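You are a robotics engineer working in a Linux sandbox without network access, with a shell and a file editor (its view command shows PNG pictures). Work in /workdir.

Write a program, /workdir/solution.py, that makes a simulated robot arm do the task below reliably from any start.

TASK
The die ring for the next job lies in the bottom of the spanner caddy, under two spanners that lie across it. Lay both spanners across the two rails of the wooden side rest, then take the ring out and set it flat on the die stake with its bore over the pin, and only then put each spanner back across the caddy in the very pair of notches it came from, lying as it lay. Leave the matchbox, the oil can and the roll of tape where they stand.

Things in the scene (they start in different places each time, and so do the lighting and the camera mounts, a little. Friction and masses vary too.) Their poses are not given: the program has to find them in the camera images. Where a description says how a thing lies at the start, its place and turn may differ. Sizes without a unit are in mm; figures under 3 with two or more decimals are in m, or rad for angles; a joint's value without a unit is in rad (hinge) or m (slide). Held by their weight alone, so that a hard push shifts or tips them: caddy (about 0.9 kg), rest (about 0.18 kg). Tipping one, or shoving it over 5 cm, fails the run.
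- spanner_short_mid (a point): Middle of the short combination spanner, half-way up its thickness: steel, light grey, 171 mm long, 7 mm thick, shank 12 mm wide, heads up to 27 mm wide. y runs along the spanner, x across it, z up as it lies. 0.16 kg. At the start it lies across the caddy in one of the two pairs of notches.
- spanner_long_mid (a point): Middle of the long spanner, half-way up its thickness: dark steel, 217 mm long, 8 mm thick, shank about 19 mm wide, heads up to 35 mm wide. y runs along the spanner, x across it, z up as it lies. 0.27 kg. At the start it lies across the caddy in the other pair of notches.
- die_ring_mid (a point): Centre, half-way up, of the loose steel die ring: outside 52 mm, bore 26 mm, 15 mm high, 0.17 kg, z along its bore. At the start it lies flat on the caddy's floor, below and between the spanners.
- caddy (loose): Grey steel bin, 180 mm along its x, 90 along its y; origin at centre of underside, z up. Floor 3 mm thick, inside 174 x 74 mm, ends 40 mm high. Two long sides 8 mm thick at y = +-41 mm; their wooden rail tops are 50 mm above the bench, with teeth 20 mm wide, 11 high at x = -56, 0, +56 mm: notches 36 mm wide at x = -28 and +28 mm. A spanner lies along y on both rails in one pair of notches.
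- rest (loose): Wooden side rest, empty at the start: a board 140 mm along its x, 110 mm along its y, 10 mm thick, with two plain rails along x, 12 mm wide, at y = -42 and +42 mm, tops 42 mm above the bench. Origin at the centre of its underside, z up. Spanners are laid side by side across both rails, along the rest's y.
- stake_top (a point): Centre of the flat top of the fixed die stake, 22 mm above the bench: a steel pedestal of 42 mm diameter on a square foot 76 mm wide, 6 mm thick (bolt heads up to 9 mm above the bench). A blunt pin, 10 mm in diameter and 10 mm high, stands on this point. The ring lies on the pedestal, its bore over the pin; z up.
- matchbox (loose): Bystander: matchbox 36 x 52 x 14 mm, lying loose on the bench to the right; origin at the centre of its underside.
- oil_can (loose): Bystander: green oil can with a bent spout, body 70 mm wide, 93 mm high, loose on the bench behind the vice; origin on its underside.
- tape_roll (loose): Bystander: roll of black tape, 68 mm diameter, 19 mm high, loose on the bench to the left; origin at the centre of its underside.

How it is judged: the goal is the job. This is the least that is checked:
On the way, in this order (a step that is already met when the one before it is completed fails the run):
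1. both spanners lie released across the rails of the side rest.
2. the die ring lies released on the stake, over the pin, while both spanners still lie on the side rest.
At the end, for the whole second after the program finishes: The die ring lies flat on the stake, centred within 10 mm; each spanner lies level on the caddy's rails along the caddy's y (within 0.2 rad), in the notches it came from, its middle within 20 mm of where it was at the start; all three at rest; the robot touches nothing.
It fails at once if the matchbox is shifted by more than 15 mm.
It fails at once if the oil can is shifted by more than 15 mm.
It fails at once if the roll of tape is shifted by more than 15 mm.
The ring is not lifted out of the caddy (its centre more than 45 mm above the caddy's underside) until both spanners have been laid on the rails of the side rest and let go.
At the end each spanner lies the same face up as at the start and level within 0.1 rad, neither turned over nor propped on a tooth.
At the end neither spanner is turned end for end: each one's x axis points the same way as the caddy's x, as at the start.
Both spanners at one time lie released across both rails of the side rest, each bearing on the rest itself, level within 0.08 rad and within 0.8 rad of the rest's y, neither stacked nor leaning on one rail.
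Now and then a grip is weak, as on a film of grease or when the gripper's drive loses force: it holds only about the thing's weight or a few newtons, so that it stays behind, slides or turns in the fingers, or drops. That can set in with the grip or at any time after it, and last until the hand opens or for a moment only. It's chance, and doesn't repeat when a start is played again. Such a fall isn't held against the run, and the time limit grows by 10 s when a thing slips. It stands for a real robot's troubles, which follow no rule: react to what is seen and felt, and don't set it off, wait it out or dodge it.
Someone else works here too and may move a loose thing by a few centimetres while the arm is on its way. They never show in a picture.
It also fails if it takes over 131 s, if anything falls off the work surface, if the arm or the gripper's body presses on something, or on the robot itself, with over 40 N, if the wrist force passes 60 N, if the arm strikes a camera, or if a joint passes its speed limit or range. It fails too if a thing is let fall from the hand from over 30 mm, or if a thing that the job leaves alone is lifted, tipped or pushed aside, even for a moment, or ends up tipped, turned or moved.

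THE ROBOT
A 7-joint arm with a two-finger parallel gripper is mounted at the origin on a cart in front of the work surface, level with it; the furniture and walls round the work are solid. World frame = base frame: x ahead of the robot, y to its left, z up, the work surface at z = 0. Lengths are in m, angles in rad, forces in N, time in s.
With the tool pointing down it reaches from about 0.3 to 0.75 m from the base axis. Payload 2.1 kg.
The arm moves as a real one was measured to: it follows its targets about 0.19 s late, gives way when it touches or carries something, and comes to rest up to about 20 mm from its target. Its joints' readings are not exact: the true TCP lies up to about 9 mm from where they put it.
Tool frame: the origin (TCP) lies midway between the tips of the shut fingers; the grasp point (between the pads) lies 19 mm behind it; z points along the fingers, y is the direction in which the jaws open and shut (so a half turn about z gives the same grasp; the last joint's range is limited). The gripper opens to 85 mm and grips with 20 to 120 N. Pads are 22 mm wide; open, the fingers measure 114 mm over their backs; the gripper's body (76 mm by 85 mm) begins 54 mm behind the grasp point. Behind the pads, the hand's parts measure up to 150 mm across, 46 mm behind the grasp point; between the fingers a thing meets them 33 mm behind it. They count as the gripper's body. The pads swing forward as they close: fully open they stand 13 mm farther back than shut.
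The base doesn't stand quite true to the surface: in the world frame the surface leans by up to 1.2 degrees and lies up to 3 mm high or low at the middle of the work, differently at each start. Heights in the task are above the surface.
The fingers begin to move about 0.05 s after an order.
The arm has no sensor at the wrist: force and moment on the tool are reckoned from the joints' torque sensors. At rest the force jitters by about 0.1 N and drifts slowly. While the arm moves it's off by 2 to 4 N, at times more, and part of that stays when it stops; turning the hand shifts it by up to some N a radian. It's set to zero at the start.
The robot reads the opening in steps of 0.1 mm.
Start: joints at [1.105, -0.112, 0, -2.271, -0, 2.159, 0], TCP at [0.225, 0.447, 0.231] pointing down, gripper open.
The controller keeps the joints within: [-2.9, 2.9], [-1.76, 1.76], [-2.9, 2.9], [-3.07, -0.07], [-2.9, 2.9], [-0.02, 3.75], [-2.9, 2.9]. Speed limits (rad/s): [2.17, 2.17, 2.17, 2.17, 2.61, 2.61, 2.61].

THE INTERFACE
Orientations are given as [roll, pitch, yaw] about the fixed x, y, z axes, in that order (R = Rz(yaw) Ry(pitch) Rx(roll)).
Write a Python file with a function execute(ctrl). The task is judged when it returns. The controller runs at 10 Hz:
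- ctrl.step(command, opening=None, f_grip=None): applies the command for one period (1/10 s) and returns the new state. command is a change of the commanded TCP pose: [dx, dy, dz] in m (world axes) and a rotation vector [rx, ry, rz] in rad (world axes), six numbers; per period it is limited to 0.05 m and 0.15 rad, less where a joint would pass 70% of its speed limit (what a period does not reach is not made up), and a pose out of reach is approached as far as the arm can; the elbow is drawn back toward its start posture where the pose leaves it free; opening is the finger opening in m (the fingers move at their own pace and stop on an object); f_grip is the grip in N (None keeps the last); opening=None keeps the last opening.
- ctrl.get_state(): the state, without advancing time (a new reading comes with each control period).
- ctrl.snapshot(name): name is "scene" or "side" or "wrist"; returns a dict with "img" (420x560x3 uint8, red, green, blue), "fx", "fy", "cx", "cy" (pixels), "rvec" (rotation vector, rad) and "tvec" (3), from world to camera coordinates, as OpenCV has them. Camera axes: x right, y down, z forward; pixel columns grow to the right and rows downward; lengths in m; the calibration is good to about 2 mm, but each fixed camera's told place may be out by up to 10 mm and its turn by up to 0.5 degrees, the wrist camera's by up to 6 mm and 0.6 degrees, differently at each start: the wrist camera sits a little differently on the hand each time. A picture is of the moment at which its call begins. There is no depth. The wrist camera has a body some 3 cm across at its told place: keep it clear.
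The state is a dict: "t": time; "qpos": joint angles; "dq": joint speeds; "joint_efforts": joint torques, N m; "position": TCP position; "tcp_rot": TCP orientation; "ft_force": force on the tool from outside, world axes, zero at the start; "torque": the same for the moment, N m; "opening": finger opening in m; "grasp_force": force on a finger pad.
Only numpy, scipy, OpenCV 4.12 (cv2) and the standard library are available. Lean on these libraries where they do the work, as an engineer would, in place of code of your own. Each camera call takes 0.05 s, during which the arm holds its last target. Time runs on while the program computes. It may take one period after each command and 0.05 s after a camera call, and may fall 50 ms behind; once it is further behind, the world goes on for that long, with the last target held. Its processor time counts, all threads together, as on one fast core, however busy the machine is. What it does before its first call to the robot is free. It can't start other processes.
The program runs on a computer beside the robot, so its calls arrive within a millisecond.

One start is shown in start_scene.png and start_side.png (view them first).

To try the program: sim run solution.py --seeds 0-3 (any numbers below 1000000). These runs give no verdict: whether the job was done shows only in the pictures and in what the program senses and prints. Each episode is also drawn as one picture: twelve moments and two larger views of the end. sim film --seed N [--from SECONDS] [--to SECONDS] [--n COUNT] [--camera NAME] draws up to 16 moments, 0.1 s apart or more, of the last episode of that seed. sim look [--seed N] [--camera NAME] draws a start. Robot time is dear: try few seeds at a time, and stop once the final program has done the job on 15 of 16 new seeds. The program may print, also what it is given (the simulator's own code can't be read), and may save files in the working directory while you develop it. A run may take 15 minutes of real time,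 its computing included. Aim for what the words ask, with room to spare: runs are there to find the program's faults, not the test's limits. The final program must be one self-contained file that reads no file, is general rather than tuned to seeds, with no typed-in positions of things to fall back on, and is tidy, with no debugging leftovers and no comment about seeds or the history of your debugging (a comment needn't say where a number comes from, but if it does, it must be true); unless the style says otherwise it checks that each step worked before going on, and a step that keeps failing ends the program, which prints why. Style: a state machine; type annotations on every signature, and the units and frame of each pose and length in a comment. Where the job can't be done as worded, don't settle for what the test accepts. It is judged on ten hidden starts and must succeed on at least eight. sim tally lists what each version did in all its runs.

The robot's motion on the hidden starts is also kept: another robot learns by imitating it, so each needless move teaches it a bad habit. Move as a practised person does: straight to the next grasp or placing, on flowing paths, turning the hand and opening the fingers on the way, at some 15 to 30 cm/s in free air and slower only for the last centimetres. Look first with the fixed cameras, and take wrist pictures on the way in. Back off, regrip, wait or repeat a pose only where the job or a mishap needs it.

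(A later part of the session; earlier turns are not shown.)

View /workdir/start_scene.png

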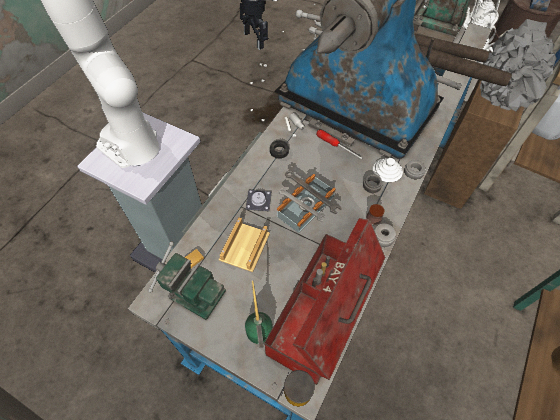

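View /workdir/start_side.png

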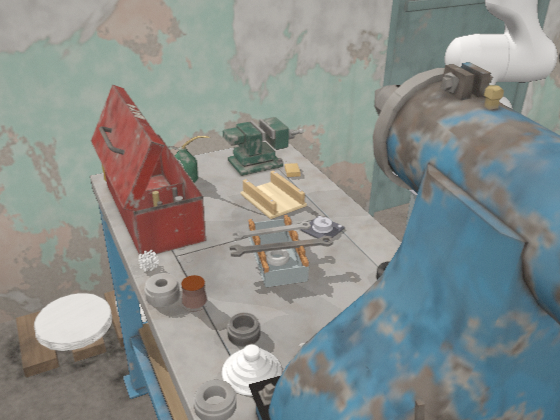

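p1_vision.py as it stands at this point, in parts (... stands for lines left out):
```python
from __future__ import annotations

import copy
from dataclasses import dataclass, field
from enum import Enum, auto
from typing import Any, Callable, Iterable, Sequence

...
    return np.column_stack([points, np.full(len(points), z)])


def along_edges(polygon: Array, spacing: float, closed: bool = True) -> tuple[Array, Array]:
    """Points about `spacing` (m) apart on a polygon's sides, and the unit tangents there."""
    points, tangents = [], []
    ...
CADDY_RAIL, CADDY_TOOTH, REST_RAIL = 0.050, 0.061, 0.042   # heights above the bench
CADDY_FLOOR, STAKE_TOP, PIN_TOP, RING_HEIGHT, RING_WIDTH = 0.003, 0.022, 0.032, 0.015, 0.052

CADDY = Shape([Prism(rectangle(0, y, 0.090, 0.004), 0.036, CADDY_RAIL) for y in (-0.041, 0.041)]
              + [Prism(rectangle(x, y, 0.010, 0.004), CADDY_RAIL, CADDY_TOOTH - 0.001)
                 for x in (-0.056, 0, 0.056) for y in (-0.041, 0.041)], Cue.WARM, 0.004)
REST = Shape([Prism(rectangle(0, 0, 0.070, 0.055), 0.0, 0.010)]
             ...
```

```bash
cd /workdir; python3 - <<'E'
s=open('p1_vision.py').read()
s=s.replace("0.090, 0.004), 0.036,","0.090, 0.004), 0.032,").replace("CADDY_TOOTH - 0.001","CADDY_TOOTH - 0.002")
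s=s.replace('''def along_edges(''','''def box(centre: Sequence[float], half: Sequence[float]) -> Array:
    """The eight corners of a box from its centre and half sizes, m."""
    return np.array(list(itertools.product((-1, 1), repeat=3))) * half + centre


def along_edges(''').replace("import copy\n","import copy\nimport itertools\n")
s+='''SPOUT = Shape([Prism(rectangle(0.045, 0, 0.040, 0.003), -0.001, 0.001)], Cue.WARM, 0.003)   # x along it

CAN_RADIUS, CAN_TOP, SPOUT_ROOT, SPOUT_LENGTH, SPOUT_RISE = 0.037, 0.10, 0.085, 0.10, 0.53   # m; rise in rad
TOOLBOX_TOP, VICE_TOP, CLUTTER_TOP = 0.112, 0.135, 0.05


def spanner_shape(length: float, thickness: float) -> Shape:
    """A combination spanner (sizes in m) about its middle, with the open end toward +y."""
    half = np.array([[8, -108.5], [15.3, -95], [8.2, -81], [8.2, 79], [17, 90.5], [14.5, 103],
                     [11, 108.5], [8.5, 107], [8.5, 97]]) * length / 217
    outer = np.vstack([half, [[0, 95.5 * length / 217]], half[::-1] * [-1, 1]])
    bore = circle(0, -95.5 * length / 217, 8 * length / 217, 20)[::-1]
    return Shape([Prism(polygon, -thickness / 2, thickness / 2) for polygon in (outer, bore)], Cue.EDGE, 0.003)


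# ---------------------------------------------------------- the hand (tool frame, m)

PAD_LENGTH, FINGER_LINK = 0.0375, 0.057


def pad_setback(opening: float) -> float:
    """How far (m) the fingertips stand behind the TCP at an opening (m)."""
    shut = -0.107   # rad, the finger link's angle with the hand shut
    return FINGER_LINK * (np.cos(shut) - np.cos(np.arcsin(np.sin(shut) + opening / 2 / FINGER_LINK)))


def hand_solids(opening: float) -> list[Array]:
    """Corners (tool frame, m) of convex pieces that cover what the wrist camera sees of the hand."""
    y, z = opening / 2, -pad_setback(opening)
    finger = [box([0, y + 0.0037, z - 0.019], [0.0115, 0.0042, 0.0195]),
              box([0, y + 0.009, z - 0.034], [0.014, 0.008, 0.017]),
              np.vstack([box([0, y + 0.021, z - 0.056], [0.019, 0.021, 0.008]),
                         box([0, 0.045, -0.10], [0.019, 0.03, 0.005])])]
    return finger + [piece * [1, -1, 1] for piece in finger] + [box([0, 0, -0.09], [0.014, 0.08, 0.012])]


def pad_edges(opening: float) -> tuple[Array, Array]:
    """Points (tool frame, m) and tangents on the pad edges that face the wrist camera."""
    y, z, near, far = opening / 2, -pad_setback(opening), -0.011, 0.011
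    inner, outer = y + 0.0016, y + 0.0066   # the light metal strip behind the rubber
    lines = [([near, inner, z - 0.035], [near, inner, z - 0.001], 0.002),
             ([near, outer, z - 0.035], [near, outer, z - 0.001], 0.002),
             ([near, inner + 0.0005, z], [near, outer - 0.0005, z], 0.0007),
             ([near + 0.002, y, z], [far - 0.002, y, z], 0.002),
             ([far, y, z - 0.002], [far, y, z - 0.025], 0.002)]
    sampled = [along_edges(np.array([a, b]) * [1, side, 1], spacing, closed=False)
               for a, b, spacing in lines for side in (-1, 1)]
    return np.vstack([s[0] for s in sampled]), np.vstack([s[1] for s in sampled])


def find_hand(view: View, told_tool: Pose, opening: float) -> Match:
    """Where the tool frame (world) appears to be, from the finger pads in a wrist picture."""
    points, tangents = pad_edges(opening)
    pixels, normals = view.project_edges(told_tool, points, tangents)
    reach = np.array([24, 24])
    low, high = np.int32(pixels.min(0)) - reach - 4, np.int32(pixels.max(0)) + reach + 5
    edges = edge_field(view.channels[low[1]:high[1], low[0]:high[0]], Cue.EDGE, 1.0)
    shift = cv2.minMaxLoc(correlate(edges, pixels - low, normals, Cue.EDGE, reach))[3] - reach
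    depth = view.pose.inv().apply(told_tool.apply(points))[:, 2].mean()
    guess = told_tool.shifted(view.pose.R @ [*(shift * depth / view.focal), 0.0])
    return fit_edges(view, points, tangents, Cue.EDGE, guess, np.array([0.004] * 3 + [0.006] * 3), (5, 3, 2, 2))
'''
open('p1_vision.py','w').write(s)
E
cat > p2_world.py <<'E'


# --------------------------------------------------------------- world model

class Abort(Exception):
    """The job cannot go on; the message says why."""


@dataclass(eq=False)
class Fixture:
    """Caddy, rest or stake."""
    name: str
    shape: Shape
    pose: Pose                    # underside centre, world frame, m
    seen_at: float = -np.inf      # time of the last wrist picture that showed it, s


@dataclass(eq=False)
class Part:
    """A spanner or the ring."""
    name: str
    shape: Shape
    size: Array                   # width (x), length (y) and height (z), m
    neck: float                   # width between the pads, m
    opening: float                # finger opening with which it is approached, m
    pose: Pose = flat(0, 0, 0)    # its middle, world frame, m
    support: Fixture | None = None
    home: Pose | None = None      # where a spanner lay at the start, caddy frame, m
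    seen_at: float = -np.inf      # time of the last wrist picture that showed it, s

    @property
    def is_ring(self) -> bool:
        return self.shape is RING

    def solids(self) -> list[Array]:
        """Corners (world frame, m) of convex pieces that cover it."""
        if self.is_ring:
            return [self.pose.apply(RING.prisms[0].corners())]
        width, length, height = self.size / 2
        heads = [box([0, end * 0.87 * length, 0], [width, 0.13 * length, height]) for end in (-1, 1)]
        return [self.pose.apply(piece) for piece in [box([0, 0, 0], [self.neck / 2, length, height])] + heads]

    def seat(self, fixture: Fixture) -> float:
        """Height (m) of its middle above the underside of a fixture on which it lies."""
        if self.is_ring:
            return self.size[2] / 2 + {CADDY: CADDY_FLOOR, REST: 0.010, STAKE: STAKE_TOP}[fixture.shape]
        return self.size[2] / 2 + {CADDY: CADDY_RAIL, REST: REST_RAIL, STAKE: PIN_TOP}[fixture.shape]


def posts(points: Array, low: float | Array, high: float | Array) -> Array:
    """Obstacles as upright line segments, one row each: x, y, lowest z, highest z (m)."""
    return np.column_stack([points[:, :2], np.broadcast_to(low, len(points)), np.broadcast_to(high, len(points))])


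def clearance(frames: Sequence[Pose], boxes: Array, obstacles: Array) -> Array:
    """Least distance (m) from boxes to posts, for each of a list of level frames (world, m).

    A box is a row of its x and y centre, x and y half size, lowest and highest z; m, in those frames.
    """
    origins = np.array([frame.p for frame in frames], np.float32)
    headings = np.exp(-1j * np.array([frame.yaw for frame in frames])).astype(np.complex64)
    near = obstacles[cKDTree(origins[:, :2]).query(obstacles[:, :2])[0] < 0.15].astype(np.float32)
    local = ((near[:, 0] + 1j * near[:, 1]) - (origins[:, :1] + 1j * origins[:, 1:2])) * headings[:, None]
    least = np.full(len(frames), 1.0)
    for x, y, half_x, half_y, low, high in boxes.astype(np.float32):
        gaps = (np.abs(local.real - x) - half_x, np.abs(local.imag - y) - half_y,
                np.maximum(near[:, 2] - origins[:, 2:] - high, origins[:, 2:] + low - near[:, 3]))
        # Inside a box the distance counts negative, so that a deeper overlap is worse.
        distance = (np.sqrt(sum(np.maximum(gap, 0) ** 2 for gap in gaps))
                    + np.minimum(np.maximum(np.maximum(gaps[0], gaps[1]), gaps[2]), 0))
        least = np.minimum(least, distance.min(1, initial=1.0))
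    return least


def hand_boxes(opening: float) -> Array:
    """Boxes (see `clearance`) round the downward hand, about the TCP with z up."""
    tips = pad_setback(opening)
    return np.array([[0, 0, 0.011, opening / 2 + 0.008, tips, 0.03],             # pads
                     [0, 0, 0.014, opening / 2 + 0.015, tips + 0.018, 0.06],     # fingers
                     [0, 0, 0.020, opening / 2 + 0.035, tips + 0.042, 0.12],     # links
                     [0, 0, 0.020, 0.064 + opening / 8, 0.062, 0.12],            # knuckles
                     [0, 0, 0.038, 0.043, 0.073, 0.30],                          # body
                     [-0.067, 0, 0.02, 0.02, 0.12, 0.30]])                       # wrist camera


def blobs(mask: Array, least: int) -> list[Array]:
    """Outlines (pixels) of the patches of a mask that cover at least `least` pixels, largest first."""
    closed = cv2.morphologyEx(mask.astype(np.uint8), cv2.MORPH_CLOSE, np.ones((3, 3), np.uint8))
    outlines = cv2.findContours(closed, cv2.RETR_EXTERNAL, cv2.CHAIN_APPROX_NONE)[0]
    large = sorted((c for c in outlines if cv2.contourArea(c) >= least), key=cv2.contourArea, reverse=True)
    return [outline[:, 0].astype(float) for outline in large]


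def fixture_solid(shape: Shape, pose: Pose) -> Array:
    """Corners (world frame, m) of a convex cover of a fixture at `pose`."""
    half_x, half_y, top = np.abs(shape.upper).max(0)
    return pose.apply(box([0, 0, top / 2], [half_x, half_y, top / 2]))


class World:
    """What is known of the bench. Poses are in the world frame as the wrist camera measures it."""
    WORK_CENTRE, WORK_REACH = (0.55, 0.0), (0.21, 0.32)   # the arm's reach on the bench, world x and y, m
    GOOD = 0.6                                            # share of an outline that makes a match

    def __init__(self, scene: View) -> None:
        self.caddy = self.find_fixture(scene, "caddy", CADDY, np.pi)
        others = scene.behind([fixture_solid(CADDY, self.caddy.pose)])
        self.rest = self.find_fixture(others, "rest", REST, np.pi)
        others = others.behind([fixture_solid(REST, self.rest.pose)])
        warm = np.uint8(scene.channels[..., 0] > np.median(scene.channels[..., 0]) + 0.08)
        plain = copy.copy(others)
        plain.clear = others.clear & (1 - cv2.dilate(warm, np.ones((3, 3), np.uint8)))
        self.stake = self.find_fixture(plain, "stake", STAKE, np.pi / 2)
        self.fixtures = [self.caddy, self.rest, self.stake]
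        self.spanners = [
            Part("long spanner", spanner_shape(0.217, 0.008), np.array([0.035, 0.217, 0.008]), 0.018, 0.044),
            Part("short spanner", spanner_shape(0.171, 0.007), np.array([0.027, 0.171, 0.007]), 0.013, 0.040)]
        self.ring = Part("ring", RING, np.array([RING_WIDTH, RING_WIDTH, RING_HEIGHT]), RING_WIDTH, 0.074)
        self.parts = self.spanners + [self.ring]
        self.find_parts(scene)
        self.bystanders = self.find_bystanders(scene, others)   # posts, as the scene camera places them
        self.scene_offset = np.zeros(3)                         # wrist camera's world minus the scene camera's, m
        self.level = np.zeros(3)                                # the bench's lean as a rotation vector, rad

    # -- the first look, with the scene camera

    def find_fixture(self, scene: View, name: str, shape: Shape, symmetry: float) -> Fixture:
        """Scan the bench for a fixture that looks the same after a turn of `symmetry` rad."""
        guess = flat(*self.WORK_CENTRE, 0.0, -np.pi / 2)   # so that its y points away from the robot
        turns = np.array(sorted(np.arange(-symmetry / 2, symmetry / 2, 0.13), key=abs))
        for some in (turns[:7], turns[7:]) if symmetry > 2 else (turns,):
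            score, pose = search(scene, shape, guess, self.WORK_REACH, some, 0.004)[0]
            match = fit(scene, shape, pose, np.array([0.005, 0.005, 1e-4, 1e-4, 1e-4, 0.1]))
            if score > 0.3 and match.across_y > self.GOOD:
                return Fixture(name, shape, match.pose)
        raise Abort(f"the {name} is not to be seen on the bench")

    def find_parts(self, scene: View) -> None:
        """Which spanner lies in which notches, and which way round; the ring lies between them."""
        def best(part: Part, x: float) -> tuple[float, Pose]:
            guess = self.caddy.pose @ flat(x, 0, part.seat(self.caddy))
            return search(scene, part.shape, guess, (0.016, 0.012), (-0.05, 0, 0.05, np.pi), 0.002)[0]

        options = [[best(part, side * x) for part, x in zip(self.spanners, (0.028, -0.028))] for side in (-1, 1)]
        for part, (_, pose) in zip(self.spanners, max(options, key=lambda pair: pair[0][0] + pair[1][0])):
            part.pose, part.support = pose, self.caddy
        self.ring.pose, self.ring.support = self.caddy.pose @ flat(0, 0, self.ring.seat(self.caddy)), self.caddy

    def find_bystanders(self, scene: View, others: View) -> Array:
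        """Posts round the coloured things near the work: toolbox, vice, oil can and small clutter."""
        red, green, blue = cv2.split(scene.rgb)
        (x, y), (half_x, half_y) = self.WORK_CENTRE, self.WORK_REACH
        bench = scene.silhouette([box([x + 0.06, y - 0.04, 0.06], [half_x + 0.08, half_y + 0.08, 0.06])]) > 0
        reds = blobs(bench & (red > 1.7 * green) & (green < 1.5 * blue + 5), 2000)
        greens = blobs(bench & (green > 1.3 * red + 2) & (green > 1.05 * blue), 60)
        if not reds or not greens:
            raise Abort("the toolbox and the oil can are not to be seen")
        greens.sort(key=lambda outline: scene.on_plane(outline, 0.04)[:, 0].mean())
        can = scene.on_plane(np.array([cv2.minEnclosingCircle(np.float32(greens.pop()))[0]]), 0.035)[0]
        rising = Pose(turn([0, -SPOUT_RISE, 0]), np.array([*can, SPOUT_ROOT]))
        spout = search(scene, SPOUT, rising, (0.008, 0.008), np.arange(0, 2 * np.pi, 0.1), 0.002)[0][1]
        tube = spout.apply(np.outer(np.linspace(0.02, SPOUT_LENGTH, 10), [1, 0, 0]))
        found = [posts(scene.on_plane(reds[0][::3], TOOLBOX_TOP), 0, TOOLBOX_TOP),
                 posts(circle(*can, CAN_RADIUS, 20), 0, CAN_TOP),
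                 posts(tube, tube[:, 2] - 0.01, tube[:, 2] + 0.01)]
        found += [posts(scene.on_plane(outline[::3], VICE_TOP), 0, VICE_TOP) for outline in greens]
        clutter = bench & (scene.channels[..., 0] > 0.25) & (cv2.erode(others.clear, np.ones((5, 5))) > 0)
        found += [posts(scene.on_plane(outline[::3], CLUTTER_TOP), 0, CLUTTER_TOP)
                  for outline in blobs(cv2.morphologyEx(np.uint8(clutter), cv2.MORPH_OPEN, np.ones((5, 5))), 60)
                  if len(outline) < 100]
        return np.vstack(found)

    def register(self, scene: View, fixture: Fixture) -> None:
        """Line the scene camera's world up with the wrist camera's on a fixture that both see now."""
        guess = self.levelled(fixture.pose.shifted(-self.scene_offset), np.zeros(3))
        guess = guess.shifted([0, 0, -guess.p[2]])
        score, pose = search(scene, fixture.shape, guess, (0.04, 0.04), [0.0], 0.003)[0]
        if score > 0.25:
            match = fit(scene, fixture.shape, pose, np.array([0.005, 0.005, 1e-4, 1e-4, 1e-4, 0.02]))
            self.scene_offset = fixture.pose.p - match.pose.p

    # -- following things with the wrist camera

    @staticmethod
    def levelled(pose: Pose, level: Array) -> Pose:
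        """The pose with its heading and origin kept, lying on a plane that leans by `level` (rad)."""
        return Pose(turn(level) @ turn([0, 0, pose.yaw]), pose.p)

    def track_fixture(self, view: View, fixture: Fixture, now: float, held: Part | None, wanted: bool) -> None:
        """Update a fixture and what lies on it; one that is `wanted` is searched for if it has moved."""
        view = view.behind(solid for part in self.spanners if part.seen_at > 0 for solid in part.solids())
        guess = self.levelled(fixture.pose, self.level)
        if sample(view.clear, view.project(guess.apply(fixture.shape.upper)), cv2.INTER_NEAREST).mean() < 0.3:
            return
        lean = 0.003 if fixture is self.stake else 0.02
        known = fixture.seen_at > 0
        slack = np.array([0.005, 0.005, 0.002 if known else 0.008, lean, lean, 0.05])
        match = fit(view, fixture.shape, guess, slack)
        if match.score < self.GOOD + 0.15 and (wanted or not known):
            pose = search(view, fixture.shape, guess, (0.055, 0.055), np.arange(-3, 4) * 0.07, 0.003)[0][1]
            other = fit(view, fixture.shape, fit(view, fixture.shape, pose, slack).pose, slack)
            match = max(match, other, key=lambda m: m.score)
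        if match.score < self.GOOD or match.seen < 0.3:
            return
        motion = match.pose @ fixture.pose.inv()
        for part in self.parts:
            if part.support is fixture and part is not held:
                part.pose = motion @ part.pose
        if not any(other.seen_at > 0 for other in self.fixtures):
            self.shift_unseen(fixture, match.pose.p - fixture.pose.p)
        if fixture is not self.stake and match.seen > 0.5:
            self.level += 0.5 * (np.cross([0, 0, 1], match.pose.R[:, 2]) - self.level)
        fixture.pose, fixture.seen_at = match.pose, now

    def shift_unseen(self, first: Fixture, offset: Array) -> None:
        """The first close look shows the scene camera's error (m, world frame): pass it on to the rest."""
        self.scene_offset = offset
        for thing in self.fixtures + self.parts:
            if thing is not first and getattr(thing, "support", None) is not first:
                thing.pose = thing.pose.shifted(offset)

    def unobstructed(self, view: View, part: Part) -> View:
        """The view without the spanners and rails that may hide a part."""
        solids = [solid for other in self.spanners if other is not part and other.pose.p[2] > part.pose.p[2] + 0.005
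                  for solid in other.solids()]
        if part.is_ring and part.support is self.caddy:
            solids += [self.caddy.pose.apply(prism.corners()) for prism in CADDY.prisms]
        return view.behind(solids)

    def convincing(self, part: Part, match: Match) -> bool:
        """Whether a match shows the part; a spanner's heads are faint against the bench, its shank is not."""
        return match.seen > 0.35 and match.across_x > 0.5 and match.across_y > (0.5 if part.is_ring else 0.3)

    def track_part(self, view: View, part: Part, now: float) -> bool:
        """Update a part that is not in the hand, searching round its last place if it has moved."""
        view = self.unobstructed(view, part)
        guess, slack = part.pose, np.array([0.004, 0.004, 0.002, 0.03, 0.01, 0.05])
        if part.support is not None:
            local = part.support.pose.inv() @ part.pose
            guess = part.support.pose @ flat(*local.p[:2], part.seat(part.support), local.yaw)
            slack[2:5] = 0.0007, 0.005, 0.005
        if sample(view.clear, view.project(guess.apply(part.shape.upper)), cv2.INTER_NEAREST).mean() < 0.4:
            return False
        match = fit(view, part.shape, guess, slack)
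        if match.score < 0.55 or part.seen_at < 0:
            turns = [0.0] if part.is_ring else np.arange(-3, 4) * 0.04
            pose = search(view, part.shape, guess, (0.04, 0.04), turns, 0.0015)[0][1]
            other = fit(view, part.shape, pose, slack)
            match = max(match, other, key=lambda m: m.across_x + m.across_y)
        if not self.convincing(part, match):
            return False
        part.pose, part.seen_at = match.pose, now
        return True

    # -- what lies where, and what is in the way

    def lies_on(self, part: Part, fixture: Fixture) -> bool:
        """Whether a part lies as the job wants it on the rest, on the stake, or at home on the caddy."""
        local = fixture.pose.inv() @ part.pose
        x, y, z = local.p
        if abs(z - part.seat(fixture)) > 0.004 or local.tilt > 0.06:
            return False
        if fixture is self.stake:
            return np.hypot(x, y) < 0.008
        slope = np.tan(local.yaw)
        crossings = x + slope * (y - np.array([-0.042, 0.042]))   # x at which it crosses each rail
        if fixture is self.rest:
            return abs(slope) < 0.5 and abs(y) < 0.036 and np.abs(crossings).max() < 0.066
        notch = np.sign(part.home.p[0]) * 0.028
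        return (abs(wrap(local.yaw - part.home.yaw)) < 0.15 and np.linalg.norm(local.p - part.home.p) < 0.013
                and np.abs(crossings - notch).max() < 0.0195 - part.neck / 2)

    def obstacles(self, without: Sequence[Fixture | Part]) -> Array:
        """Posts (world frame, m) for everything on the bench but the things named."""
        found = [self.bystanders + self.scene_offset[[0, 1, 2, 2]]]

        def add(pose: Pose, polygon: Array, low: float, high: float) -> None:
            points = pose.apply(at_height(along_edges(polygon, 0.008)[0], 0.0))
            found.append(posts(points, points[:, 2] + low, points[:, 2] + high))

        if self.caddy not in without:
            add(self.caddy.pose, rectangle(0, 0, 0.0885, 0.041), 0, 0.04)
            for y in (-0.041, 0.041):
                add(self.caddy.pose, rectangle(0, y, 0.09, 0.004), 0, CADDY_TOOTH)
        if self.rest not in without:
            add(self.rest.pose, rectangle(0, 0, 0.07, 0.055), 0, 0.01)
            for y in (-0.042, 0.042):
                add(self.rest.pose, rectangle(0, y, 0.07, 0.006), 0, REST_RAIL)
        if self.stake not in without:
            add(self.stake.pose, rectangle(0, 0, 0.038, 0.038), 0, 0.009)
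            add(self.stake.pose, circle(0, 0, 0.021, 12), 0, PIN_TOP)
        for part in self.parts:
            if part not in without:
                add(part.pose, part.shape.prisms[0].polygon[::4 if part.is_ring else 1],
                    -part.size[2] / 2, part.size[2] / 2)
        return np.vstack(found)


# ----------------------------------------------------------------------- arm

DOWN = np.diag([1.0, -1.0, -1.0])   # the tool's orientation when it points down with yaw 0


def to_vector(tool: Pose) -> Array:
    """Tool pose -> x, y, z (m) and roll, pitch, yaw (rad, zero when pointing down); world frame."""
    return np.concatenate([tool.p, Rotation.from_matrix(tool.R @ DOWN).as_euler("xyz")])


def to_pose(vector: Array) -> Pose:
    """The inverse of `to_vector`."""
    return Pose(Rotation.from_euler("xyz", vector[3:]).as_matrix() @ DOWN, vector[:3].copy())


class Arm:
    """Follows a smooth reference pose and cancels the arm's sag and friction. Vectors as in `to_vector`."""
    LEVER = np.array([1, 1, 0, 0.3, 0.3, 0.3])      # weighs turns (rad) against sideways travel (m)
    SPEED, CLIMB, SINK = 0.27, 0.20, 0.14           # m/s
    BRAKE, PUSH = 0.45, 0.9                         # m/s^2
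    LAGS = (0.11, 0.19, 0.27)                       # s: the arm stands at the mean of its targets of so long ago

    def __init__(self, ctrl: Any) -> None:
        self.ctrl = ctrl
        self.read(ctrl.get_state())
        self.reference = self.actual.copy()
        self.velocity = np.zeros(6)
        self.bias = np.zeros(6)       # where the arm comes to rest, minus its target
        self.stray = np.zeros(6)      # the part of the present error that the bias does not yet cancel
        self.period = 0.1             # length of the last cycle, s
        self.targets = deque([(self.now, self.reference.copy())], maxlen=8)
        self.forces = deque([self.force], maxlen=8)

    def read(self, state: dict[str, Any]) -> None:
        self.now = state["t"]
        self.tool = Pose(Rotation.from_euler("xyz", state["tcp_rot"]).as_matrix(), np.array(state["position"]))
        self.actual = to_vector(self.tool)
        self.force = np.array(state["ft_force"])   # N, world frame
        self.opening, self.squeeze = state["opening"], state["grasp_force"]

    def step(self, velocity: Array, opening: float | None = None, grip: float | None = None,
             touching: bool = False) -> None:
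        """One control period toward a reference velocity; while `touching`, errors are left uncorrected."""
        change = velocity - self.velocity
        limit = self.PUSH * self.period
        change[2] = np.clip(change[2], -limit, limit)
        change[self.LEVER > 0] *= min(1.0, limit / (np.linalg.norm(change * self.LEVER) + 1e-9))
        self.velocity += change
        self.reference += self.velocity * self.period
        target, last, before = self.reference - self.bias, self.targets[-1][1], self.now
        command = [*(target - last)[:3], *rotvec_of(to_pose(target).R @ to_pose(last).R.T)]
        self.read(self.ctrl.step(command, opening, grip))
        self.period = float(np.clip(0.5 * (self.period + self.now - before), 0.1, 0.14))
        self.targets.append((self.now, target))
        self.forces.append(self.force)
        times, targets = zip(*self.targets)
        expected = [np.interp(self.now - np.array(self.LAGS), times, axis).mean() for axis in np.transpose(targets)]
        self.stray = self.actual - expected - self.bias
        if not touching:
            gain = 0.2 if np.linalg.norm(self.velocity[:3]) > 0.15 else 0.45
            self.bias += gain * self.stray

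    def halt(self) -> None:
        """Stop the reference where the arm is."""
        self.reference[:3], self.velocity = self.actual[:3], np.zeros(6)

    def approach_speed(self, distance: float, top: float) -> float:
        """Speed (m/s) from which the reference can stop within `distance` (m)."""
        lag = self.BRAKE * self.period / 2
        return min(top, np.sqrt(2 * self.BRAKE * max(distance, 0.0) + lag ** 2) - lag, 0.9 * distance / self.period)

    def miss(self, goal: Array, tolerance: Array) -> float:
        """Sideways error that the arm is heading for, in units of the tolerance (tool x and y, m)."""
        error = goal - self.reference - self.stray
        sideways = turn([0, 0, -goal[5]])[:2, :2] @ error[:2]
        return float(np.linalg.norm([*(sideways / tolerance), *(error[3:] / 0.05)]))

    def arc(self, goal: Array, safe: float, tolerance: Array, may_descend: bool, creep: float = 0.0) -> Array:
        """Velocity on an arch to `goal`: up past the TCP height `safe` (m, world), across, and down.

        The hand sinks below `safe` only when lined up, and covers the last `creep` m slowly.
        """
        error = (goal - self.reference) * (self.LEVER > 0)
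        distance, z = np.linalg.norm(error * self.LEVER), self.reference[2]
        speed = self.approach_speed(distance, self.SPEED if may_descend or distance > 0.1 else 0.6 * self.SPEED)
        heading_for = min(z, self.actual[2] + 0.25 * max(self.velocity[2], 0.0))
        if distance > 0.02:
            speed *= np.clip((heading_for - safe + 0.008) / 0.012, 0.0, 1.0)
        velocity = error * speed / (distance + 1e-9)
        cruise = safe + 0.025
        if distance > 0.07 or not may_descend or (distance > 0.02 and z < safe):
            if z < cruise:
                velocity[2] = self.approach_speed(cruise - z, self.CLIMB)
            else:
                velocity[2] = -min(self.SINK, (z - cruise) / (max(distance - 0.04, 0.0) / self.SPEED + 0.4))
            return velocity
        floor = goal[2] + np.clip((self.miss(goal, tolerance) - 1) / 2, 0, 1) * max(safe - goal[2], 0.0)
        if distance > 0.008:
            sink = (z - safe) / (np.sqrt(2 * (distance - 0.008) / self.BRAKE) + 0.15)
        else:
            sink = max(self.approach_speed(z - floor - creep, self.SINK), self.approach_speed(z - floor, 0.035))
        velocity[2] = -np.clip(sink, -0.02 if z < goal[2] else 0.0, self.SINK)
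        return velocity

    def bump(self) -> Array:
        """The force (N, world frame) above what was felt over the last periods."""
        return self.force - np.median(list(self.forces)[:-1] or [self.force], 0)
E
cat > p3_job.py <<'E'


# ------------------------------------------------------------- state machine

class State(Enum):
    CHOOSE = auto()     # pick the next part and where it goes
    REACH = auto()      # bring the open fingers round it
    GRIP = auto()
    CARRY = auto()      # take it across and lower it until it touches
    RELEASE = auto()
    CHECK = auto()      # rise and see that it lies as it should
    FIND = auto()       # look for a part that is not where it was thought to be
    LEAVE = auto()
    DONE = auto()


GRASP = np.array([[0.0, 1, 0], [1, 0, 0], [0, 0, -1]])   # tool axes in a part's frame: jaws along its x
GRIP_FORCE = 70.0      # N
GRIP_DEPTH = 0.015     # m from the fingertips to a spanner's middle
MAX_TRIES = 5          # for one part and one destination
STATE_TIME = 9.0       # s that one move may take


class Job:
    """Moves the spanners to the rest, the ring to the stake, and the spanners home again."""

    def __init__(self, ctrl: Any) -> None:
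        self.ctrl, self.arm = ctrl, Arm(ctrl)
        self.mount = self.arm.tool.inv() @ View(ctrl.snapshot("wrist")).told   # told camera, tool frame
        self.world = World(View(ctrl.snapshot("scene")))
        self.mount_errors: list[Array] = []   # true camera in the told one: x, y, z (m), rotation vector (rad)
        self.looked_at = -np.inf              # time of the last wrist picture, s
        self.view_tool = self.arm.tool        # tool pose in that picture, world frame
        self.part, self.target = self.world.ring, self.world.stake   # the move in hand
        self.grasp = flat(0, 0, 0)            # tool pose in the part's frame, m
        self.holding = False
        self.spot = flat(0, 0, 0)             # where the part is to lie, target's frame, m
        self.tries: Counter[tuple[str, str]] = Counter()
        self.trouble = ""                     # what went wrong last

    def run(self) -> None:
        handlers: dict[State, Callable[[], State]] = {
            State.CHOOSE: self.choose, State.REACH: self.reach, State.GRIP: self.grip,
            State.CARRY: self.carry, State.RELEASE: self.release, State.CHECK: self.check,
            State.FIND: self.find, State.LEAVE: self.leave}
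        state = State.CHOOSE
        while state is not State.DONE:
            state = handlers[state]()

    def mishap(self, what: str, then: State) -> State:
        """Count a failed step against the present move, and end the job if it keeps failing."""
        print(f"{self.arm.now:.1f} s: {self.part.name}: {what}")
        self.tries[self.part.name, self.target.name] += 1
        if self.tries[self.part.name, self.target.name] >= MAX_TRIES:
            raise Abort(f"the {self.part.name} could not be laid on the {self.target.name}: {what}")
        return then

    # -- looking

    def wrist_view(self) -> View | None:
        """A wrist picture with the hand masked out; None while the camera's mount is still being measured."""
        shot, arm = self.ctrl.snapshot("wrist"), self.arm
        self.looked_at = arm.now
        if len(self.mount_errors) < 3:
            view = View(shot)
            match = find_hand(view, view.told @ self.mount.inv(), arm.opening)
            if match.score > 0.6:
                error = self.mount.inv() @ match.pose.inv() @ view.told
                self.mount_errors.append(np.concatenate([error.p, rotvec_of(error.R)]))
            if not self.mount_errors:
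                return None
        error = np.median(self.mount_errors, 0)
        view = View(shot, Pose(turn(error[3:]), error[:3]))
        self.view_tool = view.told @ self.mount.inv()
        return view.behind(self.view_tool.apply(solid) for solid in hand_solids(arm.opening))

    def look(self, fixture: Fixture | None, parts: Sequence[Part]) -> None:
        """Take a wrist picture and update a fixture and parts from it."""
        view, world, now = self.wrist_view(), self.world, self.arm.now
        if view is None:
            return
        held = self.part if self.holding else None
        if held is not None:
            self.track_held(view)
            view = view.behind(held.solids())
        if fixture is not None:
            world.track_fixture(view, fixture, now, held, wanted=True)
        for part in parts:
            if part.support is None or part.support.seen_at == now:
                world.track_part(view, part, now)
                if part.home is None and part.seen_at == now and part.support is world.caddy:
                    part.home = world.caddy.pose.inv() @ part.pose

    def picture_due(self) -> bool:
        return self.arm.now - self.looked_at > 0.2

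    def track_held(self, view: View) -> None:
        """Follow the part's place between the fingers."""
        part = self.part
        part.pose = self.view_tool @ self.grasp.inv()
        match = fit(view, part.shape, part.pose, np.array([0.001, 0.004, 0.002, 0.05, 0.005, 0.01]))
        if self.world.convincing(part, match):
            part.pose, part.seen_at = match.pose, self.arm.now
            self.grasp = part.pose.inv() @ self.view_tool

    def fresh(self, thing: Fixture | Part, age: float = 0.8) -> bool:
        """Whether the wrist camera has seen a thing within the last `age` s."""
        return self.arm.now - thing.seen_at < age

    # -- planning

    def plan_rest_spot(self, part: Part) -> Pose:
        """A place (rest frame, m) for a spanner that leaves room for the hand, the other spanner and the ring."""
        world = self.world
        rest, stake = world.rest.pose, world.stake.pose
        above_stake = posts(circle(*stake.p[:2], 0.032, 16), stake.p[2], stake.p[2] + 0.055)
        obstacles = np.vstack([world.obstacles([world.rest] + world.parts), above_stake])
        xs, ys = np.meshgrid(np.linspace(-0.052, 0.052, 14), np.linspace(-0.028, 0.028, 9), indexing="ij")
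        toward_caddy = np.sign(rest.inv().apply(world.caddy.pose.p)[0])

        def costs(spanner: Part) -> Array:
            z = spanner.seat(world.rest)
            width, length, height = spanner.size / 2
            swept = np.array([[0, 0, width, length, -height, 0.05]])
            room = clearance([rest @ flat(x, y, z) for x, y in zip(xs.flat, ys.flat)], swept, obstacles)
            hands = [rest @ flat(x, np.clip(y, -0.016, 0.016), z - GRIP_DEPTH, np.pi / 2)
                     for x, y in zip(xs.flat, ys.flat)]
            room_for_hand = clearance(hands, hand_boxes(spanner.opening), obstacles)
            tight = np.maximum(0.022 - room, 0) ** 2 + np.maximum(0.025 - room_for_hand, 0) ** 2
            return tight.reshape(xs.shape) + 0.1 * ys ** 2 + 0.02 * (xs - 0.016 * toward_caddy) ** 2

        other = world.spanners[1 - world.spanners.index(part)]
        cost = costs(part)
        if other.support is world.rest:
            lying = rest.inv() @ other.pose
            gap = np.abs(xs - lying.p[0]) - 0.1 * abs(np.sin(lying.yaw))
            cost += 10 * np.maximum(0.052 - gap, 0) ** 2
        else:
            crowding = 10 * np.maximum(0.055 - np.abs(xs[:, :1] - xs[:, 0]), 0) ** 2
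            cost += (crowding + costs(other).min(1)).min(1)[:, None]
        best = cost.argmin()
        ends_swapped = (rest.R[:, 0] @ world.caddy.pose.R[:, 0]) * np.cos((part.home or flat(0, 0, 0)).yaw) < 0
        return flat(xs.flat[best], ys.flat[best], part.seat(world.rest), np.pi * ends_swapped)

    def plan_home_spot(self, part: Part) -> Pose:
        """Where a spanner lay (caddy frame, m), kept a few mm off the teeth."""
        home, notch = part.home, np.sign(part.home.p[0]) * 0.028
        straight = np.pi * (np.cos(home.yaw) < 0)
        skew = np.clip(wrap(home.yaw - straight), -0.04, 0.04)
        play = 0.018 - part.neck / 2 - 0.045 * abs(skew) - 0.005
        x = notch + np.clip(home.p[0] - notch, -play, play)
        return flat(x, home.p[1], part.seat(self.world.caddy), straight + skew)

    def roomiest_yaw(self, at: Array, preferred: float, opening: float, without: Sequence[Fixture | Part]) -> float:
        """The tool yaw (rad) near `preferred` that leaves the hand room with its TCP `at` (world frame, m)."""
        yaws = preferred + np.arange(-10, 11) * 0.15
        room = clearance([flat(*at, yaw) for yaw in yaws], hand_boxes(opening), self.world.obstacles(without))
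        return yaws[np.argmin(np.maximum(0.012 - room, 0) + 0.002 * np.abs(yaws - preferred))]

    def plan_spot(self) -> None:
        """Set where the part is to lie on the target."""
        world, part = self.world, self.part
        if self.target is world.rest:
            self.spot = self.plan_rest_spot(part)
        elif self.target is world.caddy:
            self.spot = self.plan_home_spot(part)
        else:
            at = world.stake.pose.p + [0, 0, STAKE_TOP]
            yaw = self.roomiest_yaw(at, self.arm.tool.yaw, part.opening, [part, world.stake])
            in_hand = wrap(self.grasp.yaw)
            self.spot = flat(0, 0, part.seat(world.stake), yaw - in_hand - world.stake.pose.yaw)

    def plan_grasp(self) -> None:
        """Set the tool's pose in the part's frame."""
        world, part = self.world, self.part
        bench = world.caddy.pose.p[2]
        tips = pad_setback(part.neck)
        if part.is_ring:
            depth = RING_HEIGHT / 2 - 0.003 + tips
            across = world.caddy.pose.yaw + np.pi / 2 if part.support is world.caddy else 0.0
            yaw = self.roomiest_yaw(part.pose.p - [0, 0, depth], across, part.opening, [part, world.stake])
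            self.grasp = Pose(turn([0, 0, yaw - part.pose.yaw]) @ DOWN, np.array([0, 0, -depth]))
            return
        depth = np.clip(part.pose.p[2] - bench - 0.002, 0.002, GRIP_DEPTH)
        goal = self.target.pose @ self.spot
        facing = min((GRASP, turn([0, 0, np.pi]) @ GRASP),
                     key=lambda R: max(abs(Pose(pose.R @ R, pose.p).yaw) for pose in (part.pose, goal)))
        # Near the middle, but with the fingers clear of the rails both here and where it is to lie.
        offsets = np.linspace(-0.04, 0.04, 21)
        grasps = [Pose(facing, np.array([0, offset, -depth])) for offset in offsets]
        obstacles, boxes = world.obstacles([part]), hand_boxes(part.opening)
        cost = 0.1 * np.abs(offsets)
        for pose in (part.pose, goal):
            hands = [pose @ grasp for grasp in grasps]
            cost += np.maximum(0.009 - clearance([flat(*hand.p, hand.yaw) for hand in hands], boxes, obstacles), 0)
        self.grasp = grasps[cost.argmin()]

    def safe_height(self, goal: Pose) -> float:
        """TCP height (m, world) from which the hand, and what it holds, can go straight across to `goal`."""
        world, part, arm = self.world, self.part, self.arm
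        boxes, hanging = hand_boxes(part.opening), 0.0
        if self.holding:
            corners = self.grasp.inv().apply(box([0, 0, 0], part.size / 2)) @ DOWN
            low, high = corners.min(0), corners.max(0)
            boxes = np.vstack([boxes, [*((low + high)[:2] / 2), *((high - low)[:2] / 2), low[2], high[2]]])
            hanging = max(0.0, -low[2])
        path = np.linspace(arm.reference, to_vector(goal), 16)
        obstacles = world.obstacles(world.fixtures + world.parts)
        bench = max(world.caddy.pose.p[2], world.rest.pose.p[2])
        for height in (CADDY_TOOTH + 0.012, TOOLBOX_TOP + 0.012):
            room = clearance([flat(x, y, bench + height + hanging, yaw) for x, y, _, _, _, yaw in path],
                             boxes, obstacles)
            if room.min() > min(0.012, room[0] - 0.002, room[-1] - 0.002):
                return bench + height + hanging
        return bench + VICE_TOP + 0.015 + hanging

    # -- states

    def choose(self) -> State:
        world = self.world
        if world.ring.support is world.stake:
            self.target = world.caddy
        else:
            self.target = world.rest
        waiting = [part for part in world.spanners
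                   if part.support is not self.target or not world.lies_on(part, self.target)]
        if waiting:
            self.part = min(waiting, key=lambda part: np.linalg.norm(part.pose.p - self.arm.tool.p))
        elif self.target is world.rest:
            self.part, self.target = world.ring, world.stake
        else:
            return State.LEAVE
        return State.REACH

    def reach(self) -> State:
        world, part, arm = self.world, self.part, self.arm
        tolerance = np.array([0.003, 0.003] if part.is_ring else [0.005, 0.003])
        planned_for, started, waiting_since = None, arm.now, arm.now
        while arm.now - started < STATE_TIME:
            if planned_for is None or np.linalg.norm(part.pose.p - planned_for) > 0.008:
                planned_for = part.pose.p
                if not part.is_ring:
                    self.plan_spot()
                self.plan_grasp()
                safe = self.safe_height(part.pose @ self.grasp)
            goal = to_vector(part.pose @ self.grasp)
            low = arm.reference[2] < safe - 0.005
            near = np.linalg.norm(goal[:2] - arm.actual[:2])
            located = part.seen_at > started and (low or self.fresh(part))
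            opening = part.opening if near < 0.03 or arm.actual[2] > safe - 0.02 else None
            arm.step(arm.arc(goal, safe, tolerance, located), opening)
            if low and near < 0.02 and arm.bump()[2] > 8.0:
                arm.halt()
                return self.mishap("the fingers met something on the way down", State.FIND)
            if located and abs(arm.actual[2] - goal[2]) < 0.0025 and arm.miss(goal, tolerance) < 1.5:
                return State.GRIP
            if located or near > 0.03:
                waiting_since = arm.now
            elif arm.now - waiting_since > 1.2:
                return self.mishap("it is not where it was", State.FIND)
            settled = abs(arm.opening - part.opening) < 0.001 or self.mount_errors
            if self.picture_due() and settled and arm.reference[2] > goal[2] + 0.012:
                unseen = [other for other in world.spanners if other.home is None and other is not part]
                self.look(part.support, [part] + unseen)
        return self.mishap("the hand did not get to it", State.FIND)

    def grip(self) -> State:
        part, arm = self.part, self.arm
        goal, before = to_vector(part.pose @ self.grasp), np.inf
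        for _ in range(12):
            arm.step((goal - arm.reference) * 4.0, 0.0, GRIP_FORCE, touching=True)
            if before - arm.opening < 0.0006 and (arm.squeeze > 0.3 * GRIP_FORCE or arm.opening < 0.002):
                break
            before = arm.opening
        if abs(arm.opening - part.neck) > 0.005:
            return self.mishap(f"the fingers closed to {arm.opening * 1000:.0f} mm", State.FIND)
        # The pads centre the part between them and square it up; along them it stays where it was.
        along, _, depth = arm.tool.inv().apply(part.pose.p)
        self.grasp = Pose(self.grasp.R.T, np.array([along, 0.0, depth])).inv()
        self.holding, self.held_width, part.support = True, arm.opening, None
        return State.CARRY

    def carry(self) -> State:
        world, part, target, arm = self.world, self.part, self.target, self.arm
        tolerance = np.array([0.0025, 0.0025] if part.is_ring else [0.005, 0.002])
        planned_for, registered, started = None, False, arm.now
        while arm.now - started < STATE_TIME:
            if planned_for is None or np.linalg.norm(target.pose.p - planned_for) > 0.012:
                planned_for, registered = target.pose.p, False
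                self.plan_spot()
                safe = self.safe_height(target.pose @ self.spot @ self.grasp)
            goal = to_vector(target.pose @ self.spot @ self.grasp)
            near = np.linalg.norm(goal[:2] - arm.actual[:2])
            above = arm.actual[2] - goal[2]
            low = near < 0.02 and arm.reference[2] < safe - 0.005
            located = target.seen_at > started and (low or self.fresh(target))
            pressed = goal - [0, 0, 0.012, 0, 0, 0]
            arm.step(arm.arc(pressed, safe, tolerance, located, creep=0.018), touching=low and above < 0.004)
            if arm.opening < self.held_width - 0.005:
                self.holding = False
                return self.mishap("it slipped out of the fingers", State.FIND)
            if low and arm.bump()[2] > (3.5 if above < 0.006 else 7.0):
                arm.halt()
                if arm.actual[2] - goal[2] < 0.006:
                    return State.RELEASE
                self.rise(safe + 0.01)
                return self.mishap("it came down on something", State.CARRY)
            if low and arm.reference[2] < pressed[2] + 0.001 and abs(arm.actual[2] - goal[2]) < 0.005:
                arm.halt()
                return State.RELEASE
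            if self.picture_due() and (near > 0.02 or above > 0.012):
                self.look(target, [])
                if target is world.rest and not registered and target.seen_at == arm.now:
                    world.register(View(self.ctrl.snapshot("scene")), target)
                    self.plan_spot()
                    planned_for, registered = target.pose.p, True
        return self.mishap(f"it did not get onto the {target.name}", State.CARRY)

    def release(self) -> State:
        part, arm = self.part, self.arm
        part.pose, part.support = arm.tool @ self.grasp.inv(), self.target
        for _ in range(10):
            arm.step(np.zeros(6), part.opening, touching=True)
            if arm.opening > self.held_width + 0.006:
                self.holding = False
                return State.CHECK
        return self.mishap("the fingers did not open", State.RELEASE)

    def check(self) -> State:
        world, part, arm = self.world, self.part, self.arm
        started, top = arm.now, self.target.pose.p[2] + CADDY_TOOTH + 0.06
        while arm.now - started < 2.0:
            arm.step(np.array([0, 0, arm.approach_speed(top - arm.reference[2], arm.CLIMB), 0, 0, 0]))
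            if arm.now - started > 0.25 and self.picture_due():
                self.look(self.target, [part])
                if part.seen_at > started:
                    if world.lies_on(part, self.target):
                        return State.CHOOSE
                    break
        return self.mishap(f"it does not lie right on the {self.target.name}", State.FIND)

    def rise(self, height: float) -> None:
        """Go straight up to a TCP height (m, world frame)."""
        arm, started = self.arm, self.arm.now
        while arm.actual[2] < height - 0.008 and arm.now - started < STATE_TIME:
            arm.step(np.array([0, 0, arm.approach_speed(height - arm.reference[2], arm.CLIMB), 0, 0, 0]))

    def find(self) -> State:
        raise Abort("find")

    def leave(self) -> State:
        self.rise(self.world.caddy.pose.p[2] + CADDY_TOOTH + 0.05)
        return State.DONE


def execute(ctrl: Any) -> None:
    try:
        Job(ctrl).run()
        print("done: the ring is on the stake and both spanners are back in their notches")
    except Abort as reason:
        print(f"stopped: {reason}")
E
sed -i 's/^from dataclasses import dataclass, field/from collections import Counter, deque\nfrom dataclasses import dataclass/' p1_vision.py
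cat > build.sh <<'E'
cat p0_doc.py p1_vision.py p2_world.py p3_job.py > solution.py
cat solution.py dev_tail.py > dev.py
E
echo '"""doc"""' > p0_doc.py
cat > dev_tail.py <<'E'

# ---- development recorder
import pickle, time, traceback, os
class Rec:
    def __init__(s,c): s.c=c; s.log=[]; s.pics=[]; s.job=None; s.ev=[]; s.t=time.process_time(); s.cpu=[]
    def get_state(s): return s.c.get_state()
    def note(s):
        j=s.job
        if j is None: return {}
        w=j.world
        return {'things':{t.name:(t.pose.R,t.pose.p,t.seen_at) for t in w.fixtures+w.parts},'grasp':(j.grasp.R,j.grasp.p),'ref':j.arm.reference.copy(),'bias':j.arm.bias.copy(),'state':s.ev[-1][1] if s.ev else '','me':list(j.mount_errors),'level':w.level.copy(),'holding':j.holding,'part':j.part.name}
    def step(s,cmd,opening=None,f=None):
        n=s.note(); n['cpu']=time.process_time()-s.t
        if s.pics and 'after' not in s.pics[-1]:
            for p in s.pics[-2:]: p.setdefault('after',n)
        cmd,opening,f=inject(s,cmd,opening,f)
        st=s.c.step(cmd,opening,f); n.update(st); n['cmd']=cmd; s.log.append(n); s.t=time.process_time(); return st
    def snapshot(s,name):
        c=s.c.snapshot(name); d=dict(c); d['name']=name; d['s']=s.log[-1] if s.log else s.c.get_state(); s.pics.append(d); return c
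def inject(s,cmd,opening,f): return cmd,opening,f
def execute(ctrl):
    r=Rec(ctrl); out=[]
    try:
        j=Job(r); r.job=j
        for n in ('choose','reach','grip','carry','release','check','find','leave'):
            def mk(n,f):
                def g():
                    r.ev.append((j.arm.now,n,j.part.name)); 
                    if n=='release':
                        l=j.target.pose.inv()@j.arm.tool@j.grasp.inv(); out.append('%.0fs %s w%.1f F%.0f d(%.1f %.1f %.1f) spot(%.0f %.0f)'%(j.arm.now,j.part.name[:5],j.held_width*1e3,j.arm.squeeze,*((l.p-j.spot.p)*1e3),*(j.spot.p[:2]*1e3)))
                    return f()
                return g
            setattr(j,n,mk(n,getattr(j,n)))
        j.run(); print('DONE')
    except Abort as e: print('ABORT',e)
    except Exception: print(traceback.format_exc()[-900:])
    print(' | '.join(out))
    if r.job:
        w=j.world; m=np.median(j.mount_errors,0)*1e3 if j.mount_errors else None
        fin=[(w.caddy.pose.inv()@p.pose).p[:2]-p.home.p[:2] for p in w.spanners if p.home]+[(w.stake.pose.inv()@w.ring.pose).p[:2]]
        print('end',np.round(np.ravel(fin)*1e3,1),'mount',None if m is None else np.round(m[:3],1),'maxcpu %.2f'%max(n['cpu'] for n in r.log[1:]))
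    pickle.dump((r.log,r.pics,r.ev),open('runs/r%d.pkl'%(time.time()*1000),'wb'))
E
mkdir -p runs; sh build.sh
cat > t5.py <<'E'
from util import *
from solution import *
from t2 import draw
import time
out=[]
for i in range(16):
    d=load(i); t=time.process_time(); v=View(d['scene']); w=World(v); t=time.process_time()-t
    im=cv2.resize(d['scene']['img'][130:370,170:410],None,fx=2,fy=2)
    for th in w.fixtures+w.parts: draw(im,v,th.shape,th.pose,2,(170,130),(255,0,255))
    for u in v.project(w.bystanders[:,[0,1,3]]): cv2.circle(im,tuple(np.int32((u-(170,130)+.5)*2-.5)),1,(0,255,255),-1)
    print(i,'%.2f'%t,[((w.caddy.pose.inv()@p.pose).p[:2],round((w.caddy.pose.inv()@p.pose).yaw,2)) for p in w.spanners]); out.append(im)
save('a.png',np.vstack([np.hstack(out[j*4:j*4+4]) for j in range(4)]))
E
OMP_NUM_THREADS=1 python3 t5.py
```

View /workdir/a.png

```text
0 0.34 [(array([-0.0286,  0.0019]), -0.05), (array([ 0.0297, -0.0058]), 0.0)]
1 0.29 [(array([0.0247, 0.003 ]), 0.0), (array([-0.0299,  0.0005]), -0.05)]
2 0.25 [(array([-0.0263,  0.0023]), -0.05), (array([0.0254, 0.0036]), 0.0)]
Traceback (most recent call last):
  File "/workdir/t5.py", line 7, in <module>
    d=load(i); t=time.process_time(); v=View(d['scene']); w=World(v); t=time.process_time()-t
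                                                            ~~~~~^^^
  File "/workdir/solution.py", line 511, in __init__
    self.stake = self.find_fixture(plain, "stake", STAKE, np.pi / 2)
                 ~~~~~~~~~~~~~~~~~^^^^^^^^^^^^^^^^^^^^^^^^^^^^^^^^^^
  File "/workdir/solution.py", line 534, in find_fixture
    raise Abort(f"the {name} is not to be seen on the bench")
solution.Abort: the stake is not to be seen on the bench
```

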